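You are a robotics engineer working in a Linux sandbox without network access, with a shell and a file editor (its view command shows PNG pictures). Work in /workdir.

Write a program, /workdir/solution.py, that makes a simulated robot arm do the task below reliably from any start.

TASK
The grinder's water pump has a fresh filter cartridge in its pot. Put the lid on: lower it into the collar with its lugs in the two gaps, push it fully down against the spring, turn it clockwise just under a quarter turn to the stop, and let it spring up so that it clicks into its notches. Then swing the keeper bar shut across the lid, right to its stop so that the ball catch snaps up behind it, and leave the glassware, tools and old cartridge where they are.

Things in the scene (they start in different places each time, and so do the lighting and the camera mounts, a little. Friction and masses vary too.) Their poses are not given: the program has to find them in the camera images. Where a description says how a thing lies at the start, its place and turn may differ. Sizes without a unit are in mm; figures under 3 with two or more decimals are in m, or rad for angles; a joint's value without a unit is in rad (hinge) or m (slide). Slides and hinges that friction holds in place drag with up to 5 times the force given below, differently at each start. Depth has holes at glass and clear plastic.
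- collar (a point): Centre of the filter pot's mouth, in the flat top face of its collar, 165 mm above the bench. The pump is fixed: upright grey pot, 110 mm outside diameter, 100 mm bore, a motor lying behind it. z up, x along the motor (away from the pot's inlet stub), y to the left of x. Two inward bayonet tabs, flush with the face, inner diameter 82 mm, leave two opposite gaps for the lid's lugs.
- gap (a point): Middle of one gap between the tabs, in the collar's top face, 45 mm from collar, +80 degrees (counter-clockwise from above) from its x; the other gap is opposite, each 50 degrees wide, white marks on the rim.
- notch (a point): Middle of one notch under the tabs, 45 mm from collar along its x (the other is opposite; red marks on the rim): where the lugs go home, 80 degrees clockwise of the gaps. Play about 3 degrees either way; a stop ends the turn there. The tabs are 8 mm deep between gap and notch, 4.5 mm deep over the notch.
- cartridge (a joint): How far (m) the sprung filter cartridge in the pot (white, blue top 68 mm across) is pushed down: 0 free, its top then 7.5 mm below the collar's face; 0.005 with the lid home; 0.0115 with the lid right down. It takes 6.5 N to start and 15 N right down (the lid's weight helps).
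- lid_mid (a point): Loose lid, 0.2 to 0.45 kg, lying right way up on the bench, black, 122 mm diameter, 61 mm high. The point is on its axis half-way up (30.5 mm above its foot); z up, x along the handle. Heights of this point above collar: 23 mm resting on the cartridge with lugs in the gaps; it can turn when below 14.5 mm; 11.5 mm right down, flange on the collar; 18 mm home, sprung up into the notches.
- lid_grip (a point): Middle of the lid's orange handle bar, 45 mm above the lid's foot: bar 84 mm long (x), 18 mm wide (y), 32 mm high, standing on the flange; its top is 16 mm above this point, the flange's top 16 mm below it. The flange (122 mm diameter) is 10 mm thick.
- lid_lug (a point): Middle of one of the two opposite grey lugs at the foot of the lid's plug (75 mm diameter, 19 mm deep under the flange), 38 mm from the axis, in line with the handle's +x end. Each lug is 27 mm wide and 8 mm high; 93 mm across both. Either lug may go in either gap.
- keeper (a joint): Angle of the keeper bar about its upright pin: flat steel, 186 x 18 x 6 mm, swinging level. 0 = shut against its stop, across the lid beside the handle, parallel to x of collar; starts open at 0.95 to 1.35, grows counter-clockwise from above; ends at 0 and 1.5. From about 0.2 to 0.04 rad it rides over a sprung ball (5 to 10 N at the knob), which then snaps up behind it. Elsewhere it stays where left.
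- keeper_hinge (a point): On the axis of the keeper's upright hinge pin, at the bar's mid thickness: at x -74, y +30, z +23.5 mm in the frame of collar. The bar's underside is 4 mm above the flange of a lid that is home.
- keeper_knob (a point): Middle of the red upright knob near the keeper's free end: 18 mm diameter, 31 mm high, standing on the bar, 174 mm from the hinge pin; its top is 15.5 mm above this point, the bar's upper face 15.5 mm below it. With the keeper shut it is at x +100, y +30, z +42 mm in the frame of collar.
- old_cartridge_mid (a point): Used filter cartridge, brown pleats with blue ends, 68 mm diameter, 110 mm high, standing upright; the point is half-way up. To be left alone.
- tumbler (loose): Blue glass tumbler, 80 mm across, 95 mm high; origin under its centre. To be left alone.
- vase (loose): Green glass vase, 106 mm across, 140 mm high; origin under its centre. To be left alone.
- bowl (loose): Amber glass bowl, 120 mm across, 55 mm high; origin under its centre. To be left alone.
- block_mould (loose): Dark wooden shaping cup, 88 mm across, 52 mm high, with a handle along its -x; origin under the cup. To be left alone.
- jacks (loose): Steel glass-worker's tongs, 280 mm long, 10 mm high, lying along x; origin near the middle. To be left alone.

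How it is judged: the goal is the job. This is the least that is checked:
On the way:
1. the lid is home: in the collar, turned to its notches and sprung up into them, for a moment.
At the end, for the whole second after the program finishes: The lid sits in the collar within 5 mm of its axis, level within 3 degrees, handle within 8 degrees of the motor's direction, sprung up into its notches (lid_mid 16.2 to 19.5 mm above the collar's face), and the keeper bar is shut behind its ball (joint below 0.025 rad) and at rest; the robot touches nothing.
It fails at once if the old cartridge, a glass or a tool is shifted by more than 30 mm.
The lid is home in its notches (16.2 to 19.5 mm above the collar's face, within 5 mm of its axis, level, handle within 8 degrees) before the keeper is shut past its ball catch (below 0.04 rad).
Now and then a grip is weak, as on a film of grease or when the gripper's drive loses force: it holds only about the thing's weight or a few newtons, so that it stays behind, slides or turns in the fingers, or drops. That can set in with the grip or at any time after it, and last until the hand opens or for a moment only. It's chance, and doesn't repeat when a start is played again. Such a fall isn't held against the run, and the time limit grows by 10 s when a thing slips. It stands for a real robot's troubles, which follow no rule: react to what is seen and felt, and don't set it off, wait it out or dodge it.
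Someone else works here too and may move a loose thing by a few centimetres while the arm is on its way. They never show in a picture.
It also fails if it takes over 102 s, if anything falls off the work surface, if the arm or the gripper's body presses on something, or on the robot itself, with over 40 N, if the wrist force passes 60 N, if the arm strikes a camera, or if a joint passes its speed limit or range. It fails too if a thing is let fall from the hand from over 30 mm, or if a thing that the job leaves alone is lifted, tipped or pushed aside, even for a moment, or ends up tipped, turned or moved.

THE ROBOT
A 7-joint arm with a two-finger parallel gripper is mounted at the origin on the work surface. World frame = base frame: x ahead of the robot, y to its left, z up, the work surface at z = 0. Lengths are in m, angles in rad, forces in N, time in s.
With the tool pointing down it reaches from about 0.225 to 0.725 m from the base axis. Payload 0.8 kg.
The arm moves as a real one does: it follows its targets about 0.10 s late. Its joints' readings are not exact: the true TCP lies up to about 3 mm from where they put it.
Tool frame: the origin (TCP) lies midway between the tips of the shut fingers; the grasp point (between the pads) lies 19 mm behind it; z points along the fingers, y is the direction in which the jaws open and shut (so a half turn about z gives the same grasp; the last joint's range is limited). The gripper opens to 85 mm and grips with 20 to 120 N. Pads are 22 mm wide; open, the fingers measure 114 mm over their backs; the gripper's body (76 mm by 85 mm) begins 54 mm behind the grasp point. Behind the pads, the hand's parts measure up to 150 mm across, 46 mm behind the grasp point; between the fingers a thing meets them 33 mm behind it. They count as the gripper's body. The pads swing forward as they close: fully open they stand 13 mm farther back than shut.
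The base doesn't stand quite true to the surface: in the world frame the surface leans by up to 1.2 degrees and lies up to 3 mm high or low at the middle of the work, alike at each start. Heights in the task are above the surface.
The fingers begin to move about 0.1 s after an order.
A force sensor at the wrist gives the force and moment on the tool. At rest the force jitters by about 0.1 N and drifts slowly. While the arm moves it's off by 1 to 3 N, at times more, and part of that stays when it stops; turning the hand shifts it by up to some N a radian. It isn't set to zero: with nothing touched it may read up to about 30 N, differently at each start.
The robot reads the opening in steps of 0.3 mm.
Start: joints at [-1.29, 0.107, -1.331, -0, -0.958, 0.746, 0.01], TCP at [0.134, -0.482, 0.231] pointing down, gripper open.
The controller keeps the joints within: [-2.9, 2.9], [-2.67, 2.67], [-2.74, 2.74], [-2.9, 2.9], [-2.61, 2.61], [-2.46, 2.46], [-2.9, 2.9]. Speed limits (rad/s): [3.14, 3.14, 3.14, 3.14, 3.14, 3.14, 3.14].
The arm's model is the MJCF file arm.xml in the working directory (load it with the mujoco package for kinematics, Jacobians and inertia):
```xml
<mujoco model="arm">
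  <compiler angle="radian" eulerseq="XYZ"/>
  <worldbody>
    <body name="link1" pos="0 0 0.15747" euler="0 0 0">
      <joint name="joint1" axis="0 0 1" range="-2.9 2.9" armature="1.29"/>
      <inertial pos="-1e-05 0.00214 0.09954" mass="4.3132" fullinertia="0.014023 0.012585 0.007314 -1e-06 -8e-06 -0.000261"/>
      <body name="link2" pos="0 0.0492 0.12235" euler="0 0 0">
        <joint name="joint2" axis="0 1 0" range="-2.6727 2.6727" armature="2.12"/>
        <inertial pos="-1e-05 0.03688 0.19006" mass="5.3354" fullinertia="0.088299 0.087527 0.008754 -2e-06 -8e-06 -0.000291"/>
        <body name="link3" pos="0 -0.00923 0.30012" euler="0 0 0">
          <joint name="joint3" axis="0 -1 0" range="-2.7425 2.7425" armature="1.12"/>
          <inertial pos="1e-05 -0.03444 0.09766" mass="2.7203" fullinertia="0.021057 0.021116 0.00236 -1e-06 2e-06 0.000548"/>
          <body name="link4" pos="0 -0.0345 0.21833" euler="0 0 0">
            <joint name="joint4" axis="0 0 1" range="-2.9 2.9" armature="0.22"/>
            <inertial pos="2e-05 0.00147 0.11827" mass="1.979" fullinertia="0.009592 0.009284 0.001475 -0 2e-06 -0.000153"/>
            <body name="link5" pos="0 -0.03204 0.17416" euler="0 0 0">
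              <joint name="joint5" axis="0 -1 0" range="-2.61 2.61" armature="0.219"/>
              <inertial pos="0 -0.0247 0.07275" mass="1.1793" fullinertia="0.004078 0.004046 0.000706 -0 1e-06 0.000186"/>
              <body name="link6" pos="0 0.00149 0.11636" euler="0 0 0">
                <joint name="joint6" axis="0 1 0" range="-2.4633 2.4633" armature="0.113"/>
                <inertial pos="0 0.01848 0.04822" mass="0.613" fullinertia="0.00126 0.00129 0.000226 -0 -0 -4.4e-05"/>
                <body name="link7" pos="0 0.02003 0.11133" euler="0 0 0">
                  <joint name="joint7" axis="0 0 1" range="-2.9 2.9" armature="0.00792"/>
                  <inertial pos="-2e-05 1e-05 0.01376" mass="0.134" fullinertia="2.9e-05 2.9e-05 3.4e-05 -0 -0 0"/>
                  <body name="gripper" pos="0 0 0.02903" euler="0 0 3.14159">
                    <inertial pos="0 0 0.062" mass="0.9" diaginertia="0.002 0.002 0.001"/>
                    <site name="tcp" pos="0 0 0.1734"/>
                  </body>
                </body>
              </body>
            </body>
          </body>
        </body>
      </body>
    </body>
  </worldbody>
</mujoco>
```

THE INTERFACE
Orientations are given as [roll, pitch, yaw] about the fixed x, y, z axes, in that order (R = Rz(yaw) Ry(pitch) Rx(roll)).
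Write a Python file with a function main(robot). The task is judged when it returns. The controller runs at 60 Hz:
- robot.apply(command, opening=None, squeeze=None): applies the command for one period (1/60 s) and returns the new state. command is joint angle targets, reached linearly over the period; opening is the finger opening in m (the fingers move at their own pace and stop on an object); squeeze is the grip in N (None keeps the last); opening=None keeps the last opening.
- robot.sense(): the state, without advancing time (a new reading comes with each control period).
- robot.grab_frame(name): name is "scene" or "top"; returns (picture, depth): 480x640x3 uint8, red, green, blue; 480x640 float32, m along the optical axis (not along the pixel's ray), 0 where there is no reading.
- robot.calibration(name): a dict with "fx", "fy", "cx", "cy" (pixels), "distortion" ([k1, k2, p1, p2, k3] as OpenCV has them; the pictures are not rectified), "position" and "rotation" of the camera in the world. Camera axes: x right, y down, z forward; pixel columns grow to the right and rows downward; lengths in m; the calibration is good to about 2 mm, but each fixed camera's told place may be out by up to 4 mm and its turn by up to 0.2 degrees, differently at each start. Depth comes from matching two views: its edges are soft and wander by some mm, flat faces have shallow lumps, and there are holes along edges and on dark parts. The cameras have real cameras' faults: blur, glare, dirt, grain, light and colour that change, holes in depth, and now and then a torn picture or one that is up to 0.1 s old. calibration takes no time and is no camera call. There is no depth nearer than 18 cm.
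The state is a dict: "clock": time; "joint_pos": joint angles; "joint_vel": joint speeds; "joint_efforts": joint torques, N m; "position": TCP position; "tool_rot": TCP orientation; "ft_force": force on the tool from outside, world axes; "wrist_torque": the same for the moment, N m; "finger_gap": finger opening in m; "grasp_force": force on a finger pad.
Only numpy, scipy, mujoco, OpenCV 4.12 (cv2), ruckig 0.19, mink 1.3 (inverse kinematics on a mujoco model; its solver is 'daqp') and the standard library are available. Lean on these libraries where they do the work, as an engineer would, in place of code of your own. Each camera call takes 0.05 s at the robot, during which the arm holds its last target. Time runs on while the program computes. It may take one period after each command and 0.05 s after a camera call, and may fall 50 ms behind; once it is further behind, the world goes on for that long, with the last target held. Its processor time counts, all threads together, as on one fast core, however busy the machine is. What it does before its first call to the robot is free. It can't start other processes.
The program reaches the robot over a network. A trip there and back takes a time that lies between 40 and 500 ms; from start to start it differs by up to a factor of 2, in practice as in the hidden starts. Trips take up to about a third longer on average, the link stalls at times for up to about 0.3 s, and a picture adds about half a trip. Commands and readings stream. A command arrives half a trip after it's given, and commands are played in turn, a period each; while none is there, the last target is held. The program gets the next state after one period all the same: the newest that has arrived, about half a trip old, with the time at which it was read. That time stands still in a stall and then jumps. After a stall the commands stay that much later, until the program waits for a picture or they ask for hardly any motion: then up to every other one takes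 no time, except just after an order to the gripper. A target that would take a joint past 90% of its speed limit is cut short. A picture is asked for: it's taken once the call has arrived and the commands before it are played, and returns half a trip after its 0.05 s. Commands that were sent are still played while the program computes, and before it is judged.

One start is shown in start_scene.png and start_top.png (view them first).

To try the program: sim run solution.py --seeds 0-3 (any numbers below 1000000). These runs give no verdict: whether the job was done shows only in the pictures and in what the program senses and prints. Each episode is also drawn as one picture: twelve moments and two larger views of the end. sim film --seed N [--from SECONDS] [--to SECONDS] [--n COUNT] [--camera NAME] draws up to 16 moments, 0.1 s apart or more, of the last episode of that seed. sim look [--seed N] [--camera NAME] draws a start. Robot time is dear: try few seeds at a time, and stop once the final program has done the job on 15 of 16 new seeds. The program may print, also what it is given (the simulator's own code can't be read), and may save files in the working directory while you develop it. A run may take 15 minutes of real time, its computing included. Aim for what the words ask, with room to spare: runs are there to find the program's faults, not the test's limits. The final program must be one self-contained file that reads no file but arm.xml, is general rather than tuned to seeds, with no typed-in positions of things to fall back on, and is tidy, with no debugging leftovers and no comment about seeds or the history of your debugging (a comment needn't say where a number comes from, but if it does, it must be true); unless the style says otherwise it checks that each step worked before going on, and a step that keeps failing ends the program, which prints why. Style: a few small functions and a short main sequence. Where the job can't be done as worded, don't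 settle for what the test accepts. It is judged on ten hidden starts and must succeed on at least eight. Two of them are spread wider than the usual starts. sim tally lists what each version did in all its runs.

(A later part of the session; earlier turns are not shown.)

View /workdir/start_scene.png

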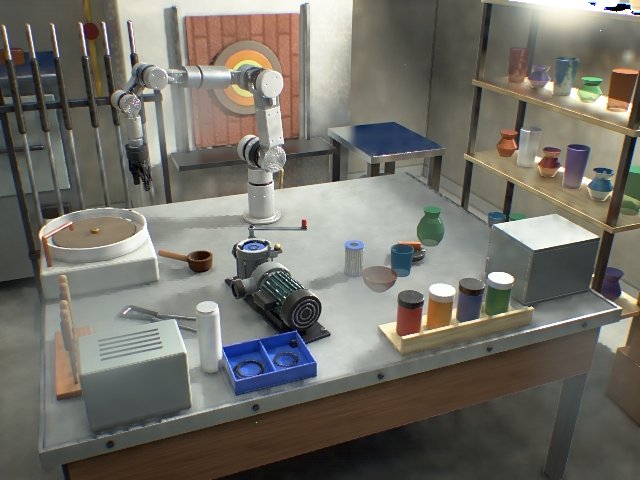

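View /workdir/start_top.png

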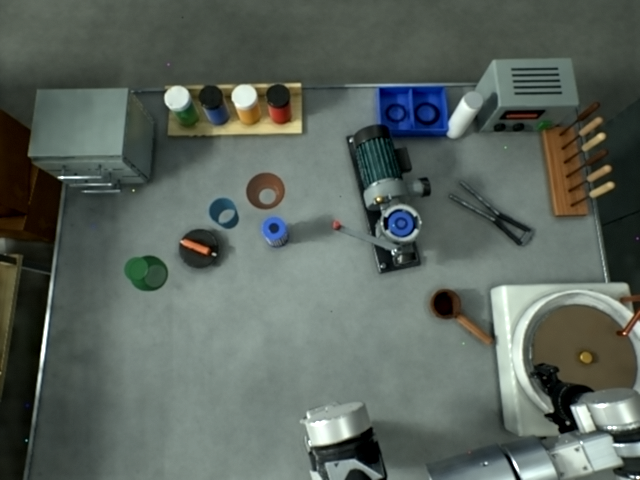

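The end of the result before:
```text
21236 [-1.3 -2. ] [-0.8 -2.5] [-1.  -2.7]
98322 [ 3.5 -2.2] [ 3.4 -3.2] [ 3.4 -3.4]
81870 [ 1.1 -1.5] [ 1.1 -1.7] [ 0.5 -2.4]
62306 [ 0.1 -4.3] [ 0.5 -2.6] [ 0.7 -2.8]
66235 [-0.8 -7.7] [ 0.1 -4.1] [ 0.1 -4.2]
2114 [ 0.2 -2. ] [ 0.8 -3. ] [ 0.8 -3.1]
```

```bash
cd /workdir; rm data/r*; python - <<'E'
from ed import *
rep('''LID_LAYERS = [(PLUG_DEPTH, disc(FLANGE_RADIUS)), (FLANGE_TOP, disc(FLANGE_RADIUS)),
              (FLANGE_TOP, bar(0.006, 0.003, pair_at=0.053)),
              (0.040, bar(0.042, 0.009)), (0.058, bar(0.042, 0.009))]''','''HANDLE_LAYERS = [(FLANGE_TOP, bar(0.006, 0.003, pair_at=0.053)),  # the white marks beyond its ends
                 (0.040, bar(0.042, 0.009)), (0.058, bar(0.042, 0.009))]
LID_LAYERS = [(PLUG_DEPTH, disc(FLANGE_RADIUS))] + HANDLE_LAYERS''')
rep("LID_LAYERS[2:]","HANDLE_LAYERS")
rep("radius = 0.0005 * angle","radius = 0.0006 * angle");rep("angle += 0.012 * DT","angle += 0.015 * DT");rep("radius > 0.01 or","radius > 0.012 or")
E
cat > inj.py <<'E'
_ap=_R.apply;_I={}
def _apply(s,q,**k):
    key=int(s.r.calibration('top')['position'][0]*1e7)%100000
    tag,delay,dur,op={98322:('measure_grip',4,.7,.04),62306:('insert_lid',3.6,.7,.04),66235:('turn_to_stop',1,.8,.035),81870:('insert_lid',2.1,.7,.04),92148:('insert_lid',1.1,.7,.04)}[key]
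    t=s.r.sense()['clock']
    if _G['tag']==tag: _I.setdefault('t',t)
    if 't' in _I and t>_I['t']+delay and not _I.get('done'):
        if t<_I['t']+delay+dur: k['opening']=op
        else: _I['done']=1;k.setdefault('opening',0.);print('INJECTED',tag,t-dur)
    return _ap(s,q,**k)
_R.apply=_apply
E
cat solution.py tail.py inj.py > devi.py; (sim run devi.py --seeds 4-7; sim run devi.py --seeds 1) | grep -v -e find_flange -e flange_level
```

```text
seed 4: ran (33.17 s, 1.09 s of it while the program computed)
  peaks (forces smoothed over 0.04 s; joint_speed as a share of its limit): {'wrist_N': 7.41, 'joint_speed': 0.7}
  printed:
    1.5 find_collar [ 493.  -152.5  165.   -15.4]
    1.6 find_lid [393.9 356.9   0.   57.3]
    1.8 find_lid [393.9 356.9   0.   57.3]
    11.3 grip_lid  | [394.4 357.2  36.6  57.3] [-0.1 -0.1  2.5 -0.1 -0.  -0. ] gap 15.9 e [0. 0.]
    INJECTED measure_grip 15.275
    17.5 measure_grip  | [328.  417.3 281.4 -43.1] [-1.5 -0.3  0.2 -0.   0.   0. ] gap 0.0 e [0. 0.]
    Trouble with the lid: the handle is not held (fingers 0 mm apart)
    21.8 find_lid 
    Trouble with the lid: no upright lid is to be seen
    24.5 find_lid 
    Trouble with the lid: no upright lid is to be seen
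    27.1 find_lid 
    Trouble with the lid: no upright lid is to be seen
    29.3 find_lid 
    Trouble with the lid: no upright lid is to be seen
    Stopped: the lid could not be put home
    log 98322
seed 5: ran (81.83 s, 1.88 s of it while the program computed)
  peaks (forces smoothed over 0.04 s; joint_speed as a share of its limit): {'wrist_N': 27.82, 'joint_speed': 0.7}
  printed:
    1.4 find_collar [530.9 -18.  165.  -12.2]
    1.6 find_lid [500.9 426.4   0.  144. ]
    1.7 find_lid [500.9 426.4   0.  144. ]
    11.6 grip_lid  | [501.5 426.7  36.6 144. ] [ 0.5  0.   2.5 -0.1  0.   0. ] gap 15.9 e [0. 0.]
    20.1 measure_grip [0.8 0. ] | [289.3 444.1 280.  -57.7] [-0.9  0.7 -3.9 -0.   0.1 -0.2] gap 15.9 e [ 0.9 -0.5]
    22.7 insert_lid  | [486.1  29.6 281.9  56.3] [-1.1  0.9 -0.1 -0.1  0.   0.2] gap 25.4 e [ 0.9 -0.5]
    INJECTED insert_lid 22.258300000000002
    26.1 put_back  | [500.  426.8  91.   40.4] [0. 0. 0. 0. 0. 0.] gap 0.0 e [ 0.9 -0.5]
    Trouble with the lid: the handle is not held (fingers 25 mm apart)
    31.7 find_lid [ 519.3    9.3  165.  -143.2]
    37.4 grip_lid  | [519.9   9.2 203.   36.7] [ 0.5 -1.2  7.9 -0.1  0.3  0. ] gap 16.7 e [ 0.9 -0.5]
    45.6 measure_grip [-1.2  1.6] | [289.2 444.3 280.1 -57.7] [-0.   0.8 -4.   0.   0.1 -0.4] gap 16.2 e [ 1.1 -0.5]
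    53.3 insert_lid  | [532.2 -17.1 188.2  67.8] [-1.6  0.2  9.7 -0.   0.2 -0. ] gap 16.2 e [ 1.1 -0.5]
    59.3 turn_to_stop  | [533.2 -19.7 181.9 -17.5] [-0.4  0.9 21.4 -0.6  0.8  0.8] gap 15.9 e [ 1.1 -0.5]
    61.9 lock_lid  | [532.3 -19.3 187.9 -13.7] [  1.7   2.3 -10.   -0.1  -0.5  -0.3] gap 15.9 e [ 1.1 -0.5]
    66.8 find_lid [531.1 -17.1 152.7 166.3]
    66.9 find_keeper 1.0880
    76.7 shut_keeper  | [630.6 -20.2 202.3 -16.1] [ 2.4  4.2 -1.6  0.6 -0.4 -0.2] gap 39.9 e [ 1.1 -0.5]
    80.3 find_keeper 0.0000
    The lid is home and the keeper is shut.
    log 81870
seed 6: ran (101.51 s, 1.89 s of it while the program computed)
  peaks (forces smoothed over 0.04 s; joint_speed as a share of its limit): {'wrist_N': 27.7, 'joint_speed': 0.7}
  printed:
    1.5 find_collar [ 532.3 -287.5  165.    -4.1]
    1.6 find_lid [ 449.4  431.1    0.  -172.1]
    1.7 find_lid [ 449.4  431.1    0.  -172.1]
    11.2 grip_lid  | [449.9 431.5  36.5   7.9] [ 0.3 -0.4  2.1 -0.   0.   0. ] gap 16.2 e [0. 0.]
    19.9 measure_grip [2.8 0.3] | [334.6 411.  279.8 116.3] [ 0.7 -1.6 -4.2 -0.  -0.1  0.4] gap 16.2 e [-2.  -2.1]
    INJECTED insert_lid 23.4917
    34.0 slide_into_gaps  | [ 536.8 -286.7  205.6   75.5] [-3.7 -7.   8.6 -1.6  0.8 -0.1] gap 14.0 e [-2.  -2.1]
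    34.0 insert_lid  | [ 536.8 -286.7  205.6   75.5] [-3.7 -7.   8.6 -1.6  0.8 -0.1] gap 14.0 e [-2.  -2.1]
    40.2 put_back  | [451.7 433.6  55.2  43.8] [-1.  -1.2  6.5 -0.2  0.2 -0. ] gap 14.0 e [-2.  -2.1]
    Trouble with the lid: the lugs did not find the gaps
    47.5 find_lid [ 453.2  437.9    0.  -136. ]
    55.3 grip_lid  | [455.8 440.3  36.7  44. ] [ 0.3 -0.8  2.9 -0.1  0.   0. ] gap 16.2 e [-2.  -2.1]
    63.7 measure_grip [-0.9  0. ] | [334.6 411.1 280.  -63.7] [ 1.5  0.9 -4.2  0.1 -0.  -0.1] gap 16.2 e [-1.8 -2.2]
    71.9 insert_lid  | [ 534.4 -284.7  187.6   76. ] [-1.8  0.2  7.7  0.3  0.4  0. ] gap 16.2 e [-1.8 -2.2]
    78.1 turn_to_stop  | [ 535.1 -286.8  179.9   -9.7] [-1.1  2.2 20.   0.7  0.7  0.8] gap 16.2 e [-1.8 -2.2]
    80.7 lock_lid  | [ 535.6 -286.5  186.4   -5.5] [ 3.3  1.  -4.5  0.  -0.6 -0.4] gap 16.2 e [-1.8 -2.2]
    85.4 find_lid [ 533.2 -286.2  152.7  174.4]
    85.5 find_keeper 1.2280
    95.4 shut_keeper  | [ 633.3 -275.   201.9   -8.5] [-1.4  5.7 -0.4  0.7  0.3 -0.2] gap 39.9 e [-1.8 -2.2]
    100.0 find_keeper 0.0040
    The lid is home and the keeper is shut.
    log 62306
seed 7: ran (69.9 s, 1.55 s of it while the program computed)
  peaks (forces smoothed over 0.04 s; joint_speed as a share of its limit): {'wrist_N': 32.94, 'joint_speed': 0.7}
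  printed:
    1.2 find_collar [554.3  -2.3 165.   -9.6]
    1.3 find_lid [ 352.   310.4    0.  -173.8]
    1.4 find_lid [ 352.   310.4    0.  -173.8]
    10.4 grip_lid  | [352.9 310.7  36.5   6.2] [ 0.6  0.1  2.4 -0.1 -0.   0. ] gap 15.9 e [0. 0.]
    18.4 measure_grip [ 0.6 -0.2] | [320.  422.5 280.  118.3] [-0.2 -1.2 -3.  -0.   0.   0.1] gap 15.9 e [-2.2 -3.4]
    27.6 slide_into_gaps  | [558.6  -1.7 193.9  70.5] [-4.7 -3.7  1.7 -0.8  1.  -0. ] gap 15.9 e [-2.2 -3.4]
    27.6 insert_lid  | [558.6  -1.7 193.9  70.5] [-4.7 -3.7  1.7 -0.8  1.  -0. ] gap 15.9 e [-2.2 -3.4]
    32.0 turn_to_stop  | [560.5  -0.9 179.7  36.9] [-3.6 -0.9  9.9 -0.1  0.7  0. ] gap 22.0 e [-2.2 -3.4]
    32.0 lock_lid  | [560.5  -0.9 179.7  36.9] [-3.6 -0.9  9.9 -0.1  0.7  0. ] gap 22.0 e [-2.2 -3.4]
    INJECTED turn_to_stop 31.675
    Trouble with the lid: the handle is not held (fingers 22 mm apart)
    37.2 find_lid [ 552.2    0.4  148.8 -154.3]
    42.5 grip_lid  | [555.8   2.2 185.6  25.7] [ 1.1 -3.9  2.5 -0.7 -0.1  0. ] gap 15.9 e [-2.2 -3.4]
    47.6 turn_to_stop  | [556.7  -1.6 182.5 -14.7] [-0.8 -7.1 22.2 -1.5  0.7  0.8] gap 15.9 e [-2.2 -3.4]
    50.2 lock_lid  | [556.8  -0.1 189.1 -10.9] [ 5.8 -0.6 -8.5 -0.4 -1.1 -0. ] gap 15.9 e [-2.2 -3.4]
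    54.6 find_lid [551.1   1.  151.9 169.4]
    54.7 find_keeper 1.2800
    65.0 shut_keeper  | [656.1   1.5 203.  -13.1] [ 1.4  1.  -0.1  0.2 -0.1 -0.1] gap 39.9 e [-2.2 -3.4]
    68.4 find_keeper -0.0040
    The lid is home and the keeper is shut.
    log 66235
seed 4 drawn, picture: /workdir/pics/film_26_4.png
seed 5 drawn, picture: /workdir/pics/film_26_5.png
seed 6 drawn, picture: /workdir/pics/film_26_6.png
seed 7 drawn, picture: /workdir/pics/film_26_7.png
4 run
seed 1: ran (74.88 s, 1.89 s of it while the program computed)
  peaks (forces smoothed over 0.04 s; joint_speed as a share of its limit): {'wrist_N': 23.91, 'joint_speed': 0.7}
  printed:
    1.0 find_collar [ 617.5 -143.8  165.    15.7]
    1.1 find_lid [520.9 345.6   0.   77.1]
    1.2 find_lid [520.9 345.6   0.   77.1]
    9.9 grip_lid  | [521.8 345.9  36.7  77.1] [ 0.6 -0.5  3.1 -0.1 -0.1  0. ] gap 15.9 e [0. 0.]
    17.1 measure_grip [-7.  -0.2] | [306.8 432.1 279.9 -60. ] [ 1.2 -2.1 -3.9  0.  -0.   0. ] gap 15.9 e [-2.1  4.5]
    INJECTED insert_lid 18.175
    20.0 insert_lid  | [ 606.  -116.9  279.2   90.7] [-0.2 -1.3 -0.  -0.1 -0.1  0. ] gap 0.0 e [-2.1  4.5]
    Trouble with the lid: the handle is not held (fingers 0 mm apart)
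    24.5 find_lid [383.4 267.2   0.  166.9]
    32.5 grip_lid  | [386.  262.8  36.6 -13.1] [ 0.2 -0.3  4.4 -0.2  0.1  0. ] gap 15.9 e [-2.1  4.5]
    39.8 measure_grip [-0.9 -0.1] | [306.9 432.4 280.3 120. ] [-2.   0.7 -3.8 -0.  -0.   0.1] gap 15.9 e [-2.3  4.6]
    46.8 insert_lid  | [ 619.6 -148.2  189.6   95.7] [-1.2 -0.9  9.7 -0.2  0.5 -0. ] gap 15.9 e [-2.3  4.6]
    52.5 turn_to_stop  | [ 621.9 -150.2  184.1   10.3] [-0.  -2.3 21.2 -0.2  0.9  0.8] gap 15.9 e [-2.3  4.6]
    55.1 lock_lid  | [ 621.7 -149.7  190.7   14.3] [ 4.  -1.5 -5.9 -0.4 -0.5 -0.1] gap 15.9 e [-2.3  4.6]
    59.5 find_lid [ 620.1 -142.   152.  -165.5]
    59.6 find_keeper 1.1840
    69.3 shut_keeper  | [ 710.8 -104.1  203.3   12.6] [ 1.  -0.5 -0.9  0.1  0.1 -0. ] gap 39.9 e [-2.3  4.6]
    73.4 find_keeper 0.0040
    The lid is home and the keeper is shut.
    log 92148
seed 1 drawn, picture: /workdir/pics/film_27_1.png
1 run
```

View /workdir/pics/film_26_4.png

```bash
cd /workdir; python lg.py 62306 23 27 15; python lg.py 62306 38 48 25
```

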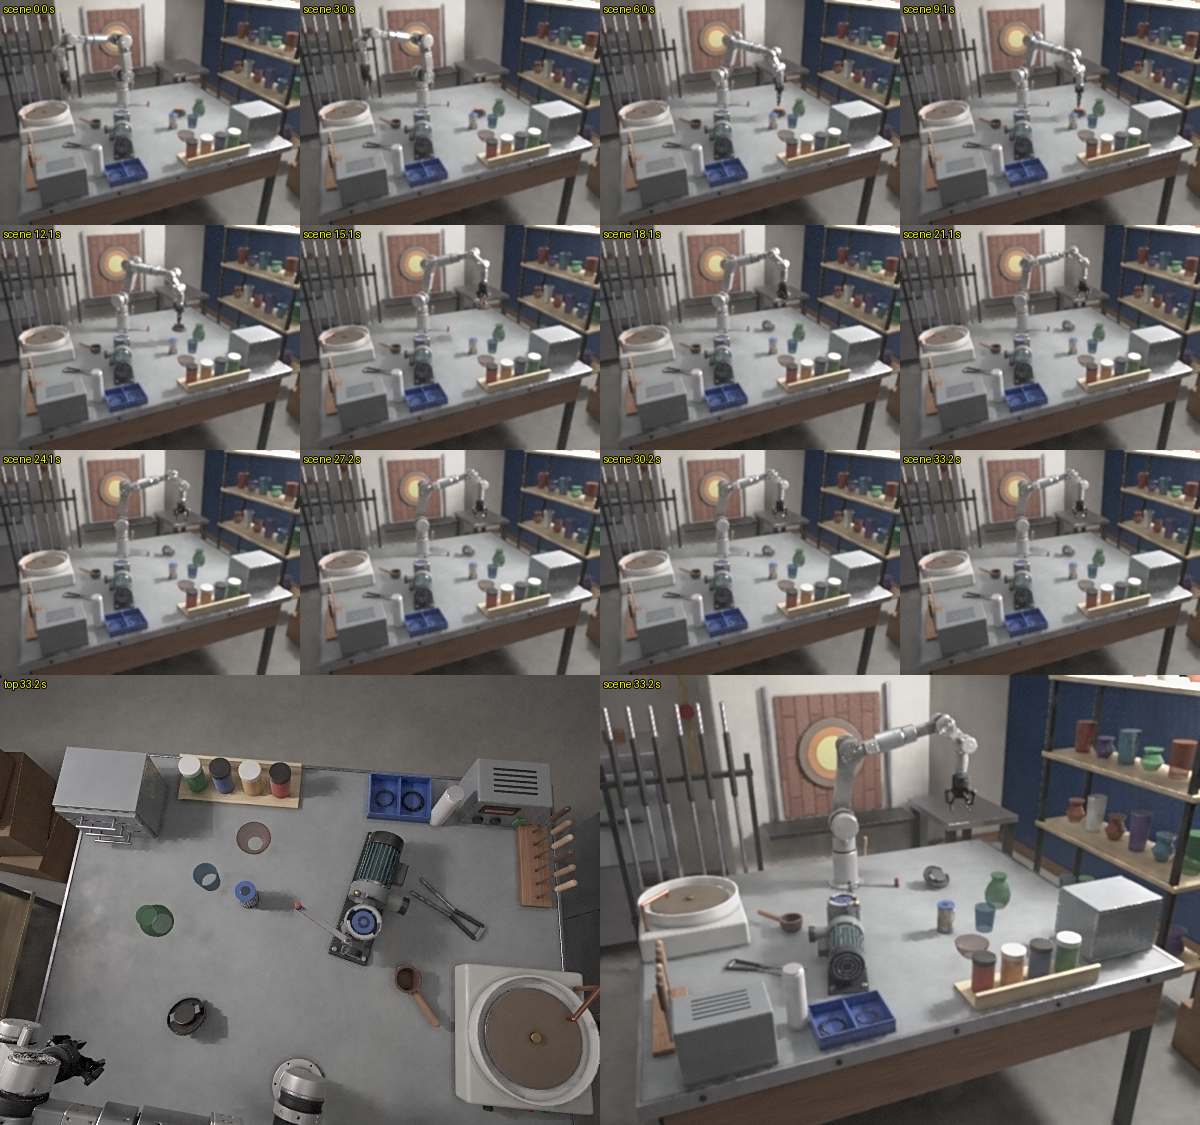

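```text
insert_l 23.01 [ 534.3 -287.6  263.8   76. ] [ -0.5  -0.5 -47.2  -0.1] [ 0.37  0.17 -3.64 -0.04 -0.04  0.22] 16.2 101
insert_l 23.26 [ 533.8 -287.4  233.1   76. ] [  0.   -0.7 -20.1  -0.1] [ 0.37 -1.72 -4.83 -0.05 -0.02  0.22] 16.2 101
insert_l 23.52 [ 533.9 -287.3  214.5   76. ] [-0.  -0.8 -1.5 -0.1] [-0.12 -1.01 -4.79 -0.04 -0.02  0.22] 16.2 101
insert_l 23.76 [ 534.6 -288.3  213.8   76. ] [-0.8  0.1 -0.8 -0. ] [ 0.09 -1.3  -4.17 -0.05 -0.04  0.23] 16.2 101
insert_l 24.02 [ 535.4 -288.9  215.8   76. ] [-1.6  0.8 -3.3 -0. ] [ 0.43  0.48  4.14  0.01 -0.    0.  ] 36.8 0
insert_l 24.26 [ 534.5 -288.5  214.7   76. ] [-0.7  0.4 -4.4 -0. ] [ 0.07  0.17  4.27  0.01  0.   -0.  ] 39.9 0
insert_l 24.52 [ 534.5 -288.5  212.8   75.9] [-0.7  0.4 -5.   0. ] [ 0.07  0.09  4.06  0.02 -0.   -0.  ] 39.9 0
insert_l 24.76 [ 534.  -288.2  209.3   75.9] [-0.2  0.1 -4.   0. ] [-0.16  0.36  4.34  0.03  0.01 -0.01] 15.1 71
insert_l 25.01 [ 534.  -288.2  207.5   75.9] [-0.2  0.1 -4.7  0. ] [-0.01  0.4   6.69  0.06  0.04 -0.01] 14.0 98
insert_l 25.27 [ 534.  -288.2  204.9   75.9] [-0.2  0.1 -3.8  0. ] [ 0.02  0.67  8.68  0.07  0.03 -0.01] 14.0 98
insert_l 25.52 [ 534.  -288.2  202.7   75.9] [-0.2  0.1 -1.6  0. ] [-0.18  0.72 10.17  0.1   0.09 -0.  ] 14.0 99
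slide_in 25.75 [ 534.  -288.2  202.5   75.9] [ 0.1  0.  -0.9 -0. ] [-0.4   0.96 10.41  0.12  0.12  0.  ] 14.0 99
slide_in 26.02 [ 534.  -288.2  202.4   75.9] [-0.6  1.  -0.6 -0. ] [-0.45  0.9  10.38  0.12  0.13 -0.01] 14.0 99
slide_in 26.27 [ 534.  -288.2  202.1   75.9] [-1.6 -1.7  0.1  0. ] [-0.3   0.74 10.56  0.12  0.12  0.  ] 14.0 99
slide_in 26.51 [ 534.  -288.2  202.2   75.9] [ 1.8 -2.5  0.2 -0. ] [ 0.19  1.37 10.51  0.23 -0.02 -0.01] 14.0 99
slide_in 26.77 [ 533.8 -289.   201.9   76. ] [ 4.   1.2  0.8 -0.1] [ 0.41  3.32 10.94  0.59 -0.08  0.01] 14.0 99
put_back 38.02 [451.1 432.8  90.9  43.8] [0.2 0.5 0.1 0. ] [-0.24  0.92 -0.06  0.02  0.04 -0.12] 14.0 98
put_back 38.42 [451.3 433.2  90.9  43.8] [ 0.   0.  -4.6 -0. ] [ 0.2  -0.24 -0.17  0.   -0.01 -0.01] 14.0 98
put_back 38.85 [452.1 434.   87.9  43.8] [ -0.8  -0.8 -12.    0. ] [ 0.34  0.11  0.46  0.02 -0.03 -0.  ] 14.0 98
put_back 39.24 [451.4 433.4  76.7  43.8] [ -0.1  -0.1 -11.3  -0. ] [ 0.3  -0.06  0.19  0.02 -0.01 -0.01] 14.0 98
put_back 39.67 [451.3 433.3  65.7  43.8] [  0.   -0.  -10.7   0. ] [-0.02 -0.2  -0.28 -0.   -0.01 -0.01] 14.0 98
put_back 40.09 [451.3 433.3  55.3  43.8] [  0.   -0.  -10.6  -0. ] [ 0.35 -0.09  0.11  0.01 -0.01 -0.01] 14.0 98
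 40.52 [453.6 435.4  55.   43.8] [ -2.2  -2.1 -13.3  -0. ] [-4.13 -4.01 23.57 -0.8   0.83 -0.02] 14.0 102
 40.92 [454.4 436.2  55.   43.8] [ -3.   -2.9 -13.1   0. ] [-5.25 -4.87 30.   -1.02  1.05 -0.02] 14.0 102
 41.34 [454.4 436.2  55.   43.8] [-2.5 -2.3 -8.3  0. ] [-5.33 -4.98 30.09 -1.04  1.07 -0.02] 14.0 102
 41.76 [454.4 436.1  55.1  43.8] [-1.7 -1.6 -2.2  0. ] [-3.72 -3.63 23.25 -0.76  0.77 -0.01] 14.0 101
 42.18 [454.4 436.1  55.2  43.8] [-0.9 -0.9  3.9  0. ] [-0.8  -1.06  9.8  -0.23  0.2  -0.01] 14.0 100
 42.60 [452.2 434.2  57.   43.8] [ 1.9  1.7 -0.2  0. ] [ 0.   -0.2  -0.55 -0.   -0.   -0.  ] 14.0 98
 43.01 [454.1 436.   57.   43.8] [ 0.2  0.1 -1.8 -0. ] [ 0.12 -0.03  0.02  0.02 -0.03 -0.  ] 14.0 98
 43.42 [455.1 437.1  56.5  43.8] [-0.8 -0.9 -1.3 -0. ] [ 0.36 -0.09  3.73  0.   -0.02  0.  ] 47.2 0
 43.82 [455.4 437.4  56.5  43.8] [-1.1 -1.3 53.2 -0. ] [ 0.18  0.05  4.17  0.01 -0.02 -0.  ] 60.0 0
 44.26 [452.4 434.4  81.4  43.8] [  1.9   1.8 168.1  -0. ] [ 0.95 -0.24  2.74  0.01 -0.01 -0.01] 60.0 0
 44.67 [455.1 436.9 225.8  43.8] [-2.9 -0.6 54.2  0.1] [ 0.83  0.46  3.2   0.01 -0.02 -0.  ] 60.0 0
 45.08 [453.9 435.9 280.8  43.8] [-126.8   -2.9   -0.8    9.1] [ 0.06 -0.13  3.81  0.01 -0.01 -0.  ] 60.0 0
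 45.52 [355.  437.1 281.2  50.9] [-58.9  -9.7  -1.2   4.3] [ 1.13  0.93  2.7   0.03 -0.02  0.02] 60.0 0
 45.92 [296.4 427.7 280.6  55.3] [-0.3 -0.3 -0.6 -0. ] [ 0.42 -0.3   3.86  0.   -0.03  0.04] 60.0 0
 47.87 [296.3 427.3 279.9  55.3] [ 0.4  0.3  0.1 -0. ] [ 0.26 -0.4   3.91  0.01 -0.03  0.04] 60.0 0
```

```bash
cd /workdir; cp solution.py v1.py; python - <<'E'
from ed import *
fn('find_held_lid','find_keeper','''
def find_held_lid(view, hand):
    """Centre of the lid in the hand: the circle, near the one seen in depth, with the most dark-to-light edge."""
    lid = hand - [0, 0, GRIP_HEIGHT, 0]
    lid[:2], score = find_flange(view, lid[:2], lid[2])
    sunk, tilt = flange_level(view, lid)
    require(score > 0.2 and abs(sunk) < 0.009 and tilt < 0.2, "the lid has slid in the fingers")
    rim = lid[2] + PLUG_DEPTH
    mask = view.around(lid[:2], rim, 0.075) & ~hidden(view, lid[2])
    outwards = np.array(np.gradient(length(view.at_height(..., rim) - lid[:2])))[:, mask]
    brighter = np.array(np.gradient(np.log(view.rgb.mean(2) + 20)))[:, mask]
    edge = np.tanh(2 * (brighter * outwards).sum(0) / length(outwards.T))
    xy = view.at_height(mask, rim)
    centres = lid[:2] + np.mgrid[-12:13, -12:13].reshape(2, -1).T * 0.0006
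    return max(centres, key=lambda c: edge @ np.exp(-((length(xy - c) - FLANGE_RADIUS) / 0.002) ** 2))
''')
rep("find_held_lid(view, arm.pose)[:2]","find_held_lid(view, arm.pose)")
rep("\nLID_LAYERS = [(PLUG_DEPTH, disc(FLANGE_RADIUS))] + HANDLE_LAYERS","")
rep(", free=(0, 1, 3)):","):");rep("Refine the free parts of a pose","Refine x, y and yaw");rep("np.diag([0.001, 0.001, 0.001, 0.02])[list(free)]","np.diag([0.001, 0.001, 0.0, 0.02])[[0, 1, 3]]");rep("np.zeros(len(free))","np.zeros(3)")
E
cat > t4.py <<'E'
from t2 import *
for f in('e618','e501'):
    for d in pickle.load(open(f'data/{f}.pkl','rb'))['shots'][2:8]:
        v=View(F(d));p=d['pose'].copy();p[:2]=d['s']['position'][:2]
        try: print(f,(find_held_lid(v,p-[0,0,.006,0])-p[:2]-(f=='e501')*.0185*unit(p[3]))*1e3,p[2:].round(2).tolist())
        except Trouble as w: print(w)
T={92148:(-.7,7.9),98322:(-3.7,1.3),81870:(-.2,1.5),62306:(-2.5,.5),66235:(-2.2,.7)}
for k,t in T.items():
    d=pickle.load(open(f'data/r{k}.pkl','rb'));L=d['log']
    V=[(View(F(d,a[-1])),b[3]) for a,b in zip(L,L[1:]) if a[-1]!=b[-1] and b[0]=='measure_grip'][:2]
    print(k,np.mean([find_held_lid(v,p)-p[:2] for v,p in V],0)*1e3-t)
E
python t4.py
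```

```text
e618 [-4.2  0.2] [0.06, -1.8]
e618 [-7.8  2.2] [0.06, -2.28]
e618 [-2.2  0.2] [0.06, -1.58]
the lid has slid in the fingers
e618 [4.2 6.2] [0.06, -0.08]
e618 [-3.2 -1.2] [0.28, -1.58]
e501 [1.6 2.5] [0.06, -0.31]
e501 [9.2 7.9] [0.06, -2.02]
e501 [4.6 8.3] [0.06, -1.32]
e501 [1.7 4.6] [0.06, -0.45]
the lid has slid in the fingers
e501 [3.6 5.9] [0.28, -1.32]
92148 [-1.8 -2.5]
98322 [ 2.5 -1.5]
81870 [ 1.4 -1.4]
62306 [ 0.2 -1.5]
66235 [-0.2 -2.1]
```

```bash
cd /workdir; rm data/r*; python - <<'E'
from ed import *
fn('measure_grip','slide_into_gaps','''
def measure_grip(arm, in_place):
    """Show the lid to the camera at two yaws half a turn apart, just off the bench or else out to the side.

    The mean of the two offsets is the camera's error; the rest, returned, is the lid's offset in the hand.
    """
    xy = arm.target[:2] if in_place else 0.53 * unit(arm.camera_bearing + 0.8)
    yaws = sorted(bearing(xy) - 2.05 + np.array([0, np.pi]), key=lambda yaw: abs(yaw - arm.target[3]))
    if in_place:
        arm.to_height(arm.target[2] + 0.028, 0.1)
    else:
        arm.travel(xy, yaws[0], keep_close=True)
    offsets = []
    for yaw in yaws:
        arm.move([*arm.target[:3], yaw])
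        view = arm.look()
        check_grip(arm)
        offsets.append(find_held_lid(view, arm.pose) - arm.pose[:2])
    error, offset = np.mean(offsets, axis=0), turned((offsets[1] - offsets[0]) / 2, -yaws[1])
    require(length(error) < 0.016, "the lid has shifted between two looks")
    arm.camera_error = error
    require(length(offset) < 0.016, "the handle is held too far from its middle")
    return offset
''')
rep("tuck=0.13","keep_close=True");rep("tuck=0.0)","keep_close=False)")
rep("to above a point, `tuck` nearer to the base half-way.","to above a point; `keep_close` bends the way in, clear of the glassware.")
rep("- start\n\n        def path","- start\n        tuck = max(start[0] + way[0] / 2 - 0.41, 0.0) if keep_close else 0.0\n\n        def path")
rep("0.012 < arm.gap < 0.022","0.0148 < arm.gap < 0.022");rep("is not held (","is not well held (")
rep("< 0.008 and -0.025 < lid[2] - collar[2] < -0.003","< 0.01 and -0.025 < lid[2] - collar[2] < -0.0055")
fn('put_back','check_lid_home','''
def set_down(arm, collar):
    """Lower a badly held lid onto what is below it: the collar or the bench."""
    over_collar = length(arm.target[:2] - collar[:2]) < 0.05
    resting = GRIP_HEIGHT + (COLLAR_HEIGHT if over_collar else 0.0)
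    if arm.target[2] > resting + 0.055:
        arm.to_height(resting + 0.055)
        arm.tare()
    arm.to_height(resting - (0.01 if over_collar else 0.002), 0.02, until=lambda: arm.felt[2] > 6 or arm.gap < 0.005)


def fit_lid(arm, collar, lid, first_try):
    """One try at getting the lid from under the hand to home."""
    offset, loose = np.zeros(2), False
    try:
        grip_lid(arm, lid)
        if not in_collar(lid, collar):
            loose = True
            offset = measure_grip(arm, in_place=first_try and bearing(lid) - arm.camera_bearing > 0.4)
            insert_lid(arm, collar, offset)
            loose = False
        lock_lid(arm, collar, offset)
    except Trouble:
        arm.settle()
        if loose and arm.gap > 0.005:
            set_down(arm, collar)
            arm.settle()
        raise
    finally:
        let_go(arm)
''')
rep('''    spot = find_lid(view)[:2]
    for _ in range(5):
        try:
            lid = approach_lid(arm, find_lid(view))
            spot = lid[:2] if lid[2] == 0 else spot
            fit_lid(arm, collar, lid, spot)
''','''    for attempt in range(5):
        try:
            lid = approach_lid(arm, find_lid(view))
            fit_lid(arm, collar, lid, first_try=attempt == 0)
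''')
rep('''            return
        if radius > 0.012''','''            return
        check_grip(arm)
        if radius > 0.012''')
E
sed -i 's/put_back/set_down/' tail.py; cat solution.py tail.py > dev.py; sim run dev.py --seeds 9-16 | tee o2.txt
```

```text
seed 9: ran (58.44 s, 1.46 s of it while the program computed)
  peaks (forces smoothed over 0.04 s; joint_speed as a share of its limit): {'wrist_N': 24.56, 'joint_speed': 0.57}; upsets: ['lid was moved 22 mm at 4.8 s']
  printed:
    1.1 find_collar [ 572.5 -174.9  165.     9.5]
    1.2 find_lid [451.3 403.4   0.  167.9]
    6.5 find_flange [433.3 389.4] 0.6059
    9.7 find_lid [432.4 392.5   0.  168. ]
    13.1 find_flange [432.4 390.5] 0.5173
    16.6 grip_lid  | [433.1 392.9  36.6 -12. ] [ 0.5  0.4  2.7 -0.1  0.  -0. ] gap 15.9 e [0. 0.]
    19.9 find_flange [438.3 402.5] 0.3497
    19.9 flange_level 0.0003 0.0245
    23.5 find_flange [440.6 390.7] 0.4515
    23.5 flange_level -0.0003 0.0131
    23.5 measure_grip [-6.4 -0.6] | [432.6 392.7  64.4 104.8] [-1.1 -0.2 -3.9  0.1  0.  -0.1] gap 15.9 e [7.  2.2]
    31.5 insert_lid  | [ 565.1 -170.6  188.    89.5] [-1.8  1.4  9.5  0.3  0.5 -0. ] gap 15.9 e [7.  2.2]
    37.3 turn_to_stop  | [ 573.6 -175.6  182.3    4.5] [ 0.2  3.7 21.2  0.7  0.7  0.8] gap 15.9 e [7.  2.2]
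    39.9 lock_lid  | [ 574.  -176.4  188.8    8. ] [ 4.6 -1.6 -6.7 -0.5 -0.8  0. ] gap 15.9 e [7.  2.2]
    43.9 find_lid [ 574.1 -174.9  151.9 -172.3]
    44.0 find_keeper 0.9760
    53.5 shut_keeper  | [ 661.4 -138.8  203.6    7.7] [ 0.9 -0.2 -1.5 -0.   0.   0.1] gap 39.9 e [7.  2.2]
    57.0 find_keeper 0.0040
    The lid is home and the keeper is shut.
    log 72513
seed 10: ran (55.26 s, 1.24 s of it while the program computed)
  peaks (forces smoothed over 0.04 s; joint_speed as a share of its limit): {'wrist_N': 26.94, 'joint_speed': 0.57}
  printed:
    1.4 find_collar [ 571.4 -189.   165.   -12.3]
    1.5 find_lid [491.  180.8   0.   95.2]
    6.7 find_flange [489.  176.8] 0.1392
    10.3 grip_lid  | [491.7 180.9  36.5  95.2] [ 0.2  0.1  2.5 -0.   0.1  0. ] gap 15.9 e [0. 0.]
    14.6 find_flange [325.8 416.2] 0.4301
    14.6 flange_level -0.0010 0.0379
    18.6 find_flange [325.8 416.2] 0.4419
    18.6 flange_level -0.0011 0.0449
    18.7 measure_grip [-0.3  0.1] | [325.8 418.2 280.1 -65.4] [-1.1  0.3 -3.5  0.1  0.3 -0.6] gap 15.9 e [ 1.8 -1.1]
    26.6 insert_lid  | [ 570.1 -187.7  188.5   67.7] [-1.7  0.9  9.6  0.2  0.5  0. ] gap 15.9 e [ 1.8 -1.1]
    32.5 turn_to_stop  | [ 573.2 -188.8  183.3  -17.8] [-0.7  2.2 20.5  0.5  0.7  0.8] gap 15.9 e [ 1.8 -1.1]
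    35.2 lock_lid  | [ 573.  -189.1  189.9  -13.8] [ 1.6 -0.3 -6.5 -0.1 -0.4 -0.4] gap 15.9 e [ 1.8 -1.1]
    39.6 find_lid [ 573.4 -189.5  150.6  166.1]
    39.8 find_keeper 1.1360
    49.5 shut_keeper  | [ 670.6 -189.8  201.8  -15.6] [ 0.3  2.4 -1.   0.5  0.1 -0.3] gap 39.9 e [ 1.8 -1.1]
    53.8 find_keeper 0.0000
    The lid is home and the keeper is shut.
    log 47649
seed 11: ran (52.41 s, 1.29 s of it while the program computed)
  peaks (forces smoothed over 0.04 s; joint_speed as a share of its limit): {'wrist_N': 25.63, 'joint_speed': 0.58}
  printed:
    1.1 find_collar [534.1 -79.3 165.   13.5]
    1.2 find_lid [479.6 273.6   0.  101.1]
    6.4 find_flange [475.6 273.6] 0.2927
    9.9 grip_lid  | [480.7 274.1  36.7 101.1] [ 0.2 -0.1  2.7 -0.  -0.   0. ] gap 15.9 e [0. 0.]
    13.9 find_flange [318.2 416.4] 0.5061
    13.9 flange_level 0.0000 0.0203
    17.6 find_flange [318.3 420.5] 0.4684
    17.6 flange_level -0.0001 0.0134
    17.7 measure_grip [-2.4 -0.5] | [320.3 422.5 280.2 -64.6] [-0.3 -1.  -4.3  0.   0.  -0. ] gap 15.9 e [-4.1 -0.4]
    25.7 insert_lid  | [538.  -76.6 187.9  93.5] [-1.5 -0.1  9.6  0.1  0.3  0. ] gap 15.9 e [-4.1 -0.4]
    31.3 turn_to_stop  | [541.9 -78.7 182.5   8.8] [-1.4 -2.3 21.1 -0.2  0.8  0.8] gap 15.9 e [-4.1 -0.4]
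    33.8 lock_lid  | [541.8 -78.4 189.1  12. ] [ 2.7 -0.7 -7.9 -0.1 -0.7 -0.1] gap 15.9 e [-4.1 -0.4]
    37.9 find_lid [ 536.9  -77.5  152.1 -167.9]
    38.0 find_keeper 1.1520
    47.9 shut_keeper  | [632.  -35.7 203.4  11.1] [ 0.5 -0.1 -0.2  0.1  0.1  0. ] gap 39.9 e [-4.1 -0.4]
    51.0 find_keeper 0.0040
    The lid is home and the keeper is shut.
    log 61637
seed 12: ran (57.56 s, 1.19 s of it while the program computed)
  peaks (forces smoothed over 0.04 s; joint_speed as a share of its limit): {'wrist_N': 28.55, 'joint_speed': 0.57}
  printed:
    1.5 find_collar [592.3  32.1 165.  -10.9]
    1.6 find_lid [466.9 276.9   0.   55.9]
    7.3 find_flange [464.9 274.9] 0.3734
    10.8 grip_lid  | [467.6 277.3  36.6  55.9] [0.1 0.  2.1 0.  0.1 0. ] gap 15.9 e [0. 0.]
    15.4 find_flange [306.9 434.5] 0.4495
    15.4 flange_level -0.0002 0.0331
    19.7 find_flange [302.9 442.6] 0.3902
    19.7 flange_level -0.0004 0.0397
    19.7 measure_grip [-2.9 -0.1] | [300.9 436.6 280.1 -62. ] [-0.8  0.1 -2.8  0.   0.   0.4] gap 15.9 e [1.6 1.7]
    27.6 insert_lid  | [591.8  33.1 188.6  69.2] [-1.8 -0.3  9.1  0.   0.6  0. ] gap 15.9 e [1.6 1.7]
    33.6 turn_to_stop  | [595.2  29.3 182.7 -15.9] [-1.4 -2.3 19.  -0.7  0.8  1. ] gap 15.9 e [1.6 1.7]
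    36.3 lock_lid  | [595.1  30.2 189.2 -12.3] [ 1.6  1.9 -6.8  0.2 -0.5  0.2] gap 15.9 e [1.6 1.7]
    41.2 find_lid [593.8  33.4 151.8 167.5]
    41.3 find_keeper 1.3160
    51.6 shut_keeper  | [691.9  30.1 202.7 -15.2] [ 2.   4.3 -1.5  0.7 -0.5  0.3] gap 39.9 e [1.6 1.7]
    56.1 find_keeper -0.0040
    The lid is home and the keeper is shut.
    log 88641
seed 13: ran (87.99 s, 1.88 s of it while the program computed)
  peaks (forces smoothed over 0.04 s; joint_speed as a share of its limit): {'wrist_N': 30.93, 'joint_speed': 0.7}; upsets: ['lid was moved 32 mm at 5.0 s']
  printed:
    1.5 find_collar [ 489.6 -131.5  165.   -14.9]
    1.6 find_lid [388.  312.1   0.  156.5]
    7.5 find_flange [370.  284.1] 0.6576
    11.3 find_lid [370.8 284.9   0.  156.5]
    16.7 find_flange [368.8 282.9] 0.3299
    20.2 grip_lid  | [371.4 285.3  36.4 -23.5] [ 0.4  0.1  1.8 -0.1  0.  -0. ] gap 15.9 e [0. 0.]
    24.4 find_flange [374.9 291.1] 0.2276
    24.4 flange_level 0.0003 0.3008
    24.4 measure_grip  | [370.9 285.1  64.1 -79.9] [-0.1  0.5 -4.3  0.  -0.1  0.2] gap 15.9 e [0. 0.]
    26.9 set_down  | [370.8 285.   37.9 -79.9] [-0.   0.6 -4.   0.  -0.1  0.2] gap 15.9 e [0. 0.]
    Trouble with the lid: the lid has slid in the fingers
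    33.4 find_lid [375.2 290.2   0.  100. ]
    38.8 find_flange [373.2 288.2] 0.3839
    42.5 grip_lid  | [375.7 290.5  36.4 100. ] [ 0.5 -0.2  2.3 -0.1  0.1 -0. ] gap 15.9 e [0. 0.]
    46.9 find_flange [320.3 423.7] 0.4660
    46.9 flange_level -0.0017 0.0413
    51.3 find_flange [322.4 427.9] 0.4461
    51.3 flange_level -0.0018 0.0557
    51.4 measure_grip [-1.9  0. ] | [318.4 423.9 280.3 -64.4] [-1.3 -0.1 -3.7  0.2  0.1 -0.2] gap 15.9 e [2.4 1.7]
    59.2 insert_lid  | [ 488.2 -131.5  187.6   65.1] [-1.4  0.5  9.2  0.1  0.5 -0. ] gap 15.9 e [2.4 1.7]
    65.5 turn_to_stop  | [ 489.6 -133.9  181.7  -19.9] [-2.   2.5 20.3  0.7  0.9  0.8] gap 15.9 e [2.4 1.7]
    68.1 lock_lid  | [ 489.5 -133.9  188.2  -16.4] [ 1.6 -0.6 -7.   0.1 -0.3 -0.2] gap 15.9 e [2.4 1.7]
    72.8 find_lid [ 492.  -131.4  150.5  163.4]
    72.9 find_keeper 1.1560
    82.8 shut_keeper  | [ 589.  -140.1  203.   -19.4] [ 2.7  5.9 -0.8  1.2 -0.6 -0.1] gap 39.9 e [2.4 1.7]
    86.4 find_keeper 0.0000
    The lid is home and the keeper is shut.
    log 24588
seed 14: ran (52.07 s, 1.14 s of it while the program computed)
  peaks (forces smoothed over 0.04 s; joint_speed as a share of its limit): {'wrist_N': 25.22, 'joint_speed': 0.57}
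  printed:
    1.0 find_collar [ 554.8 -142.   165.    12.5]
    1.1 find_lid [520.8 260.6   0.   89.5]
    6.1 find_flange [516.8 256.6] 0.3532
    9.7 grip_lid  | [521.7 260.8  36.6  89.5] [ 0.2 -0.2  2.5 -0.  -0.   0. ] gap 15.9 e [0. 0.]
    13.7 find_flange [313.9 423.7] 0.4902
    13.7 flange_level 0.0009 0.0516
    17.3 find_flange [309.9 431.7] 0.4244
    17.3 flange_level 0.0003 0.0313
    17.4 measure_grip [-4.7  0.1] | [315.9 425.7 280.  -64. ] [-0.3 -0.4 -3.9 -0.   0.   0. ] gap 15.9 e [-2.8  3.5]
    25.4 insert_lid  | [ 557.7 -140.8  187.8   92.5] [-2.4  0.5  9.1  0.1  0.4  0. ] gap 15.9 e [-2.8  3.5]
    31.1 turn_to_stop  | [ 562.6 -144.8  181.8    7.3] [-1.9  0.8 21.6  0.4  0.9  0.8] gap 15.9 e [-2.8  3.5]
    33.7 lock_lid  | [ 562.6 -144.8  188.4   11. ] [ 2.5 -0.6 -7.2 -0.2 -0.6 -0.2] gap 15.9 e [-2.8  3.5]
    37.6 find_lid [ 557.7 -140.7  152.7 -169.5]
    37.7 find_keeper 1.1440
    47.4 shut_keeper  | [ 651.8 -103.7  203.3   10.2] [-0.6 -1.1  0.   0.   0.  -0. ] gap 39.9 e [-2.8  3.5]
    50.6 find_keeper 0.0000
    The lid is home and the keeper is shut.
    log 96475
seed 15: ran (52.89 s, 1.12 s of it while the program computed)
  peaks (forces smoothed over 0.04 s; joint_speed as a share of its limit): {'wrist_N': 29.45, 'joint_speed': 0.57}
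  printed:
    1.1 find_collar [536.2  -5.4 165.  -15.4]
    1.2 find_lid [453.4 269.6   0.  119.5]
    6.4 find_flange [449.4 269.6] 0.2612
    9.9 grip_lid  | [454.1 269.9  36.5 119.5] [ 0.3 -0.   1.9 -0.1  0.   0. ] gap 15.9 e [0. 0.]
    13.9 find_flange [298.3 438.8] 0.4410
    13.9 flange_level -0.0002 0.0294
    17.7 find_flange [296.5 442.7] 0.3940
    17.7 flange_level 0.0006 0.0502
    17.8 measure_grip [-2.9  0.1] | [300.5 436.7 280.2 -62. ] [ 0.1  1.1 -2.9 -0.1 -0.1 -0.1] gap 15.9 e [-0.3  1.6]
    25.4 insert_lid  | [538.   -4.3 188.6  64.7] [-1.8 -0.2  9.5  0.   0.5  0. ] gap 15.9 e [-0.3  1.6]
    31.3 turn_to_stop  | [539.6  -9.2 182.9 -20.8] [-2.6 -2.3 21.6 -0.6  0.8  0.8] gap 15.9 e [-0.3  1.6]
    33.9 lock_lid  | [540.1  -8.3 189.6 -16.8] [  4.7   2.7 -11.5   0.3  -1.2  -0.2] gap 15.9 e [-0.3  1.6]
    38.3 find_lid [537.5  -3.9 152.6 163.3]
    38.4 find_keeper 1.1400
    48.2 shut_keeper  | [635.8 -15.4 202.7 -18.5] [ 0.7  1.  -0.6  0.1 -0.2 -0.1] gap 39.9 e [-0.3  1.6]
    51.4 find_keeper -0.0040
    The lid is home and the keeper is shut.
    log 44723
seed 16: ran (61.77 s, 1.46 s of it while the program computed)
  peaks (forces smoothed over 0.04 s; joint_speed as a share of its limit): {'wrist_N': 29.03, 'joint_speed': 0.57}; upsets: ['lid was moved 20 mm at 4.5 s']
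  printed:
    1.2 find_collar [549.3 -93.2 165.   -5.3]
    1.4 find_lid [493.7 238.3   0.   69.2]
    6.7 find_flange [509.7 234.3] 0.3129
    10.2 find_lid [513.2 233.8   0.   69.3]
    14.0 find_flange [509.2 235.8] 0.3365
    17.6 grip_lid  | [513.7 233.9  36.6  69.3] [ 0.1 -0.1  2.2 -0.   0.1 -0. ] gap 15.9 e [0. 0.]
    21.8 find_flange [341.1 406.1] 0.4108
    21.8 flange_level 0.0009 0.0718
    25.8 find_flange [341.1 400. ] 0.4669
    25.8 flange_level 0.0006 0.0301
    25.9 measure_grip [3.  0.1] | [343.1 404.  280.1 -67.8] [-0.6 -1.7 -4.2  0.1  0.2 -0.1] gap 15.9 e [-1.4 -3.7]
    33.8 insert_lid  | [550.2 -92.4 187.6  74.7] [-1.8  0.2  9.2  0.1  0.5  0. ] gap 15.9 e [-1.4 -3.7]
    39.9 turn_to_stop  | [549.3 -89.6 181.6 -10.3] [-1.4 -0.1 20.7  0.3  1.   0.8] gap 15.9 e [-1.4 -3.7]
    42.4 lock_lid  | [549.1 -89.4 188.1  -6.8] [ 3.1 -1.2 -6.1  0.1 -0.3 -0.1] gap 15.9 e [-1.4 -3.7]
    47.0 find_lid [550.9 -91.8 153.5 173.3]
    47.2 find_keeper 0.9800
    56.7 shut_keeper  | [650.8 -79.6 202.7  -8.5] [ 0.8  0.2  0.1  0.3 -0.  -0. ] gap 39.9 e [-1.4 -3.7]
    60.3 find_keeper 0.0040
    The lid is home and the keeper is shut.
    log 5457
seed 9 drawn, picture: /workdir/pics/film_35_9.png
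seed 10 drawn, picture: /workdir/pics/film_35_10.png
seed 11 drawn, picture: /workdir/pics/film_35_11.png
seed 12 drawn, picture: /workdir/pics/film_35_12.png
seed 13 drawn, picture: /workdir/pics/film_35_13.png
seed 14 drawn, picture: /workdir/pics/film_35_14.png
seed 15 drawn, picture: /workdir/pics/film_35_15.png
seed 16 drawn, picture: /workdir/pics/film_35_16.png
8 run
```

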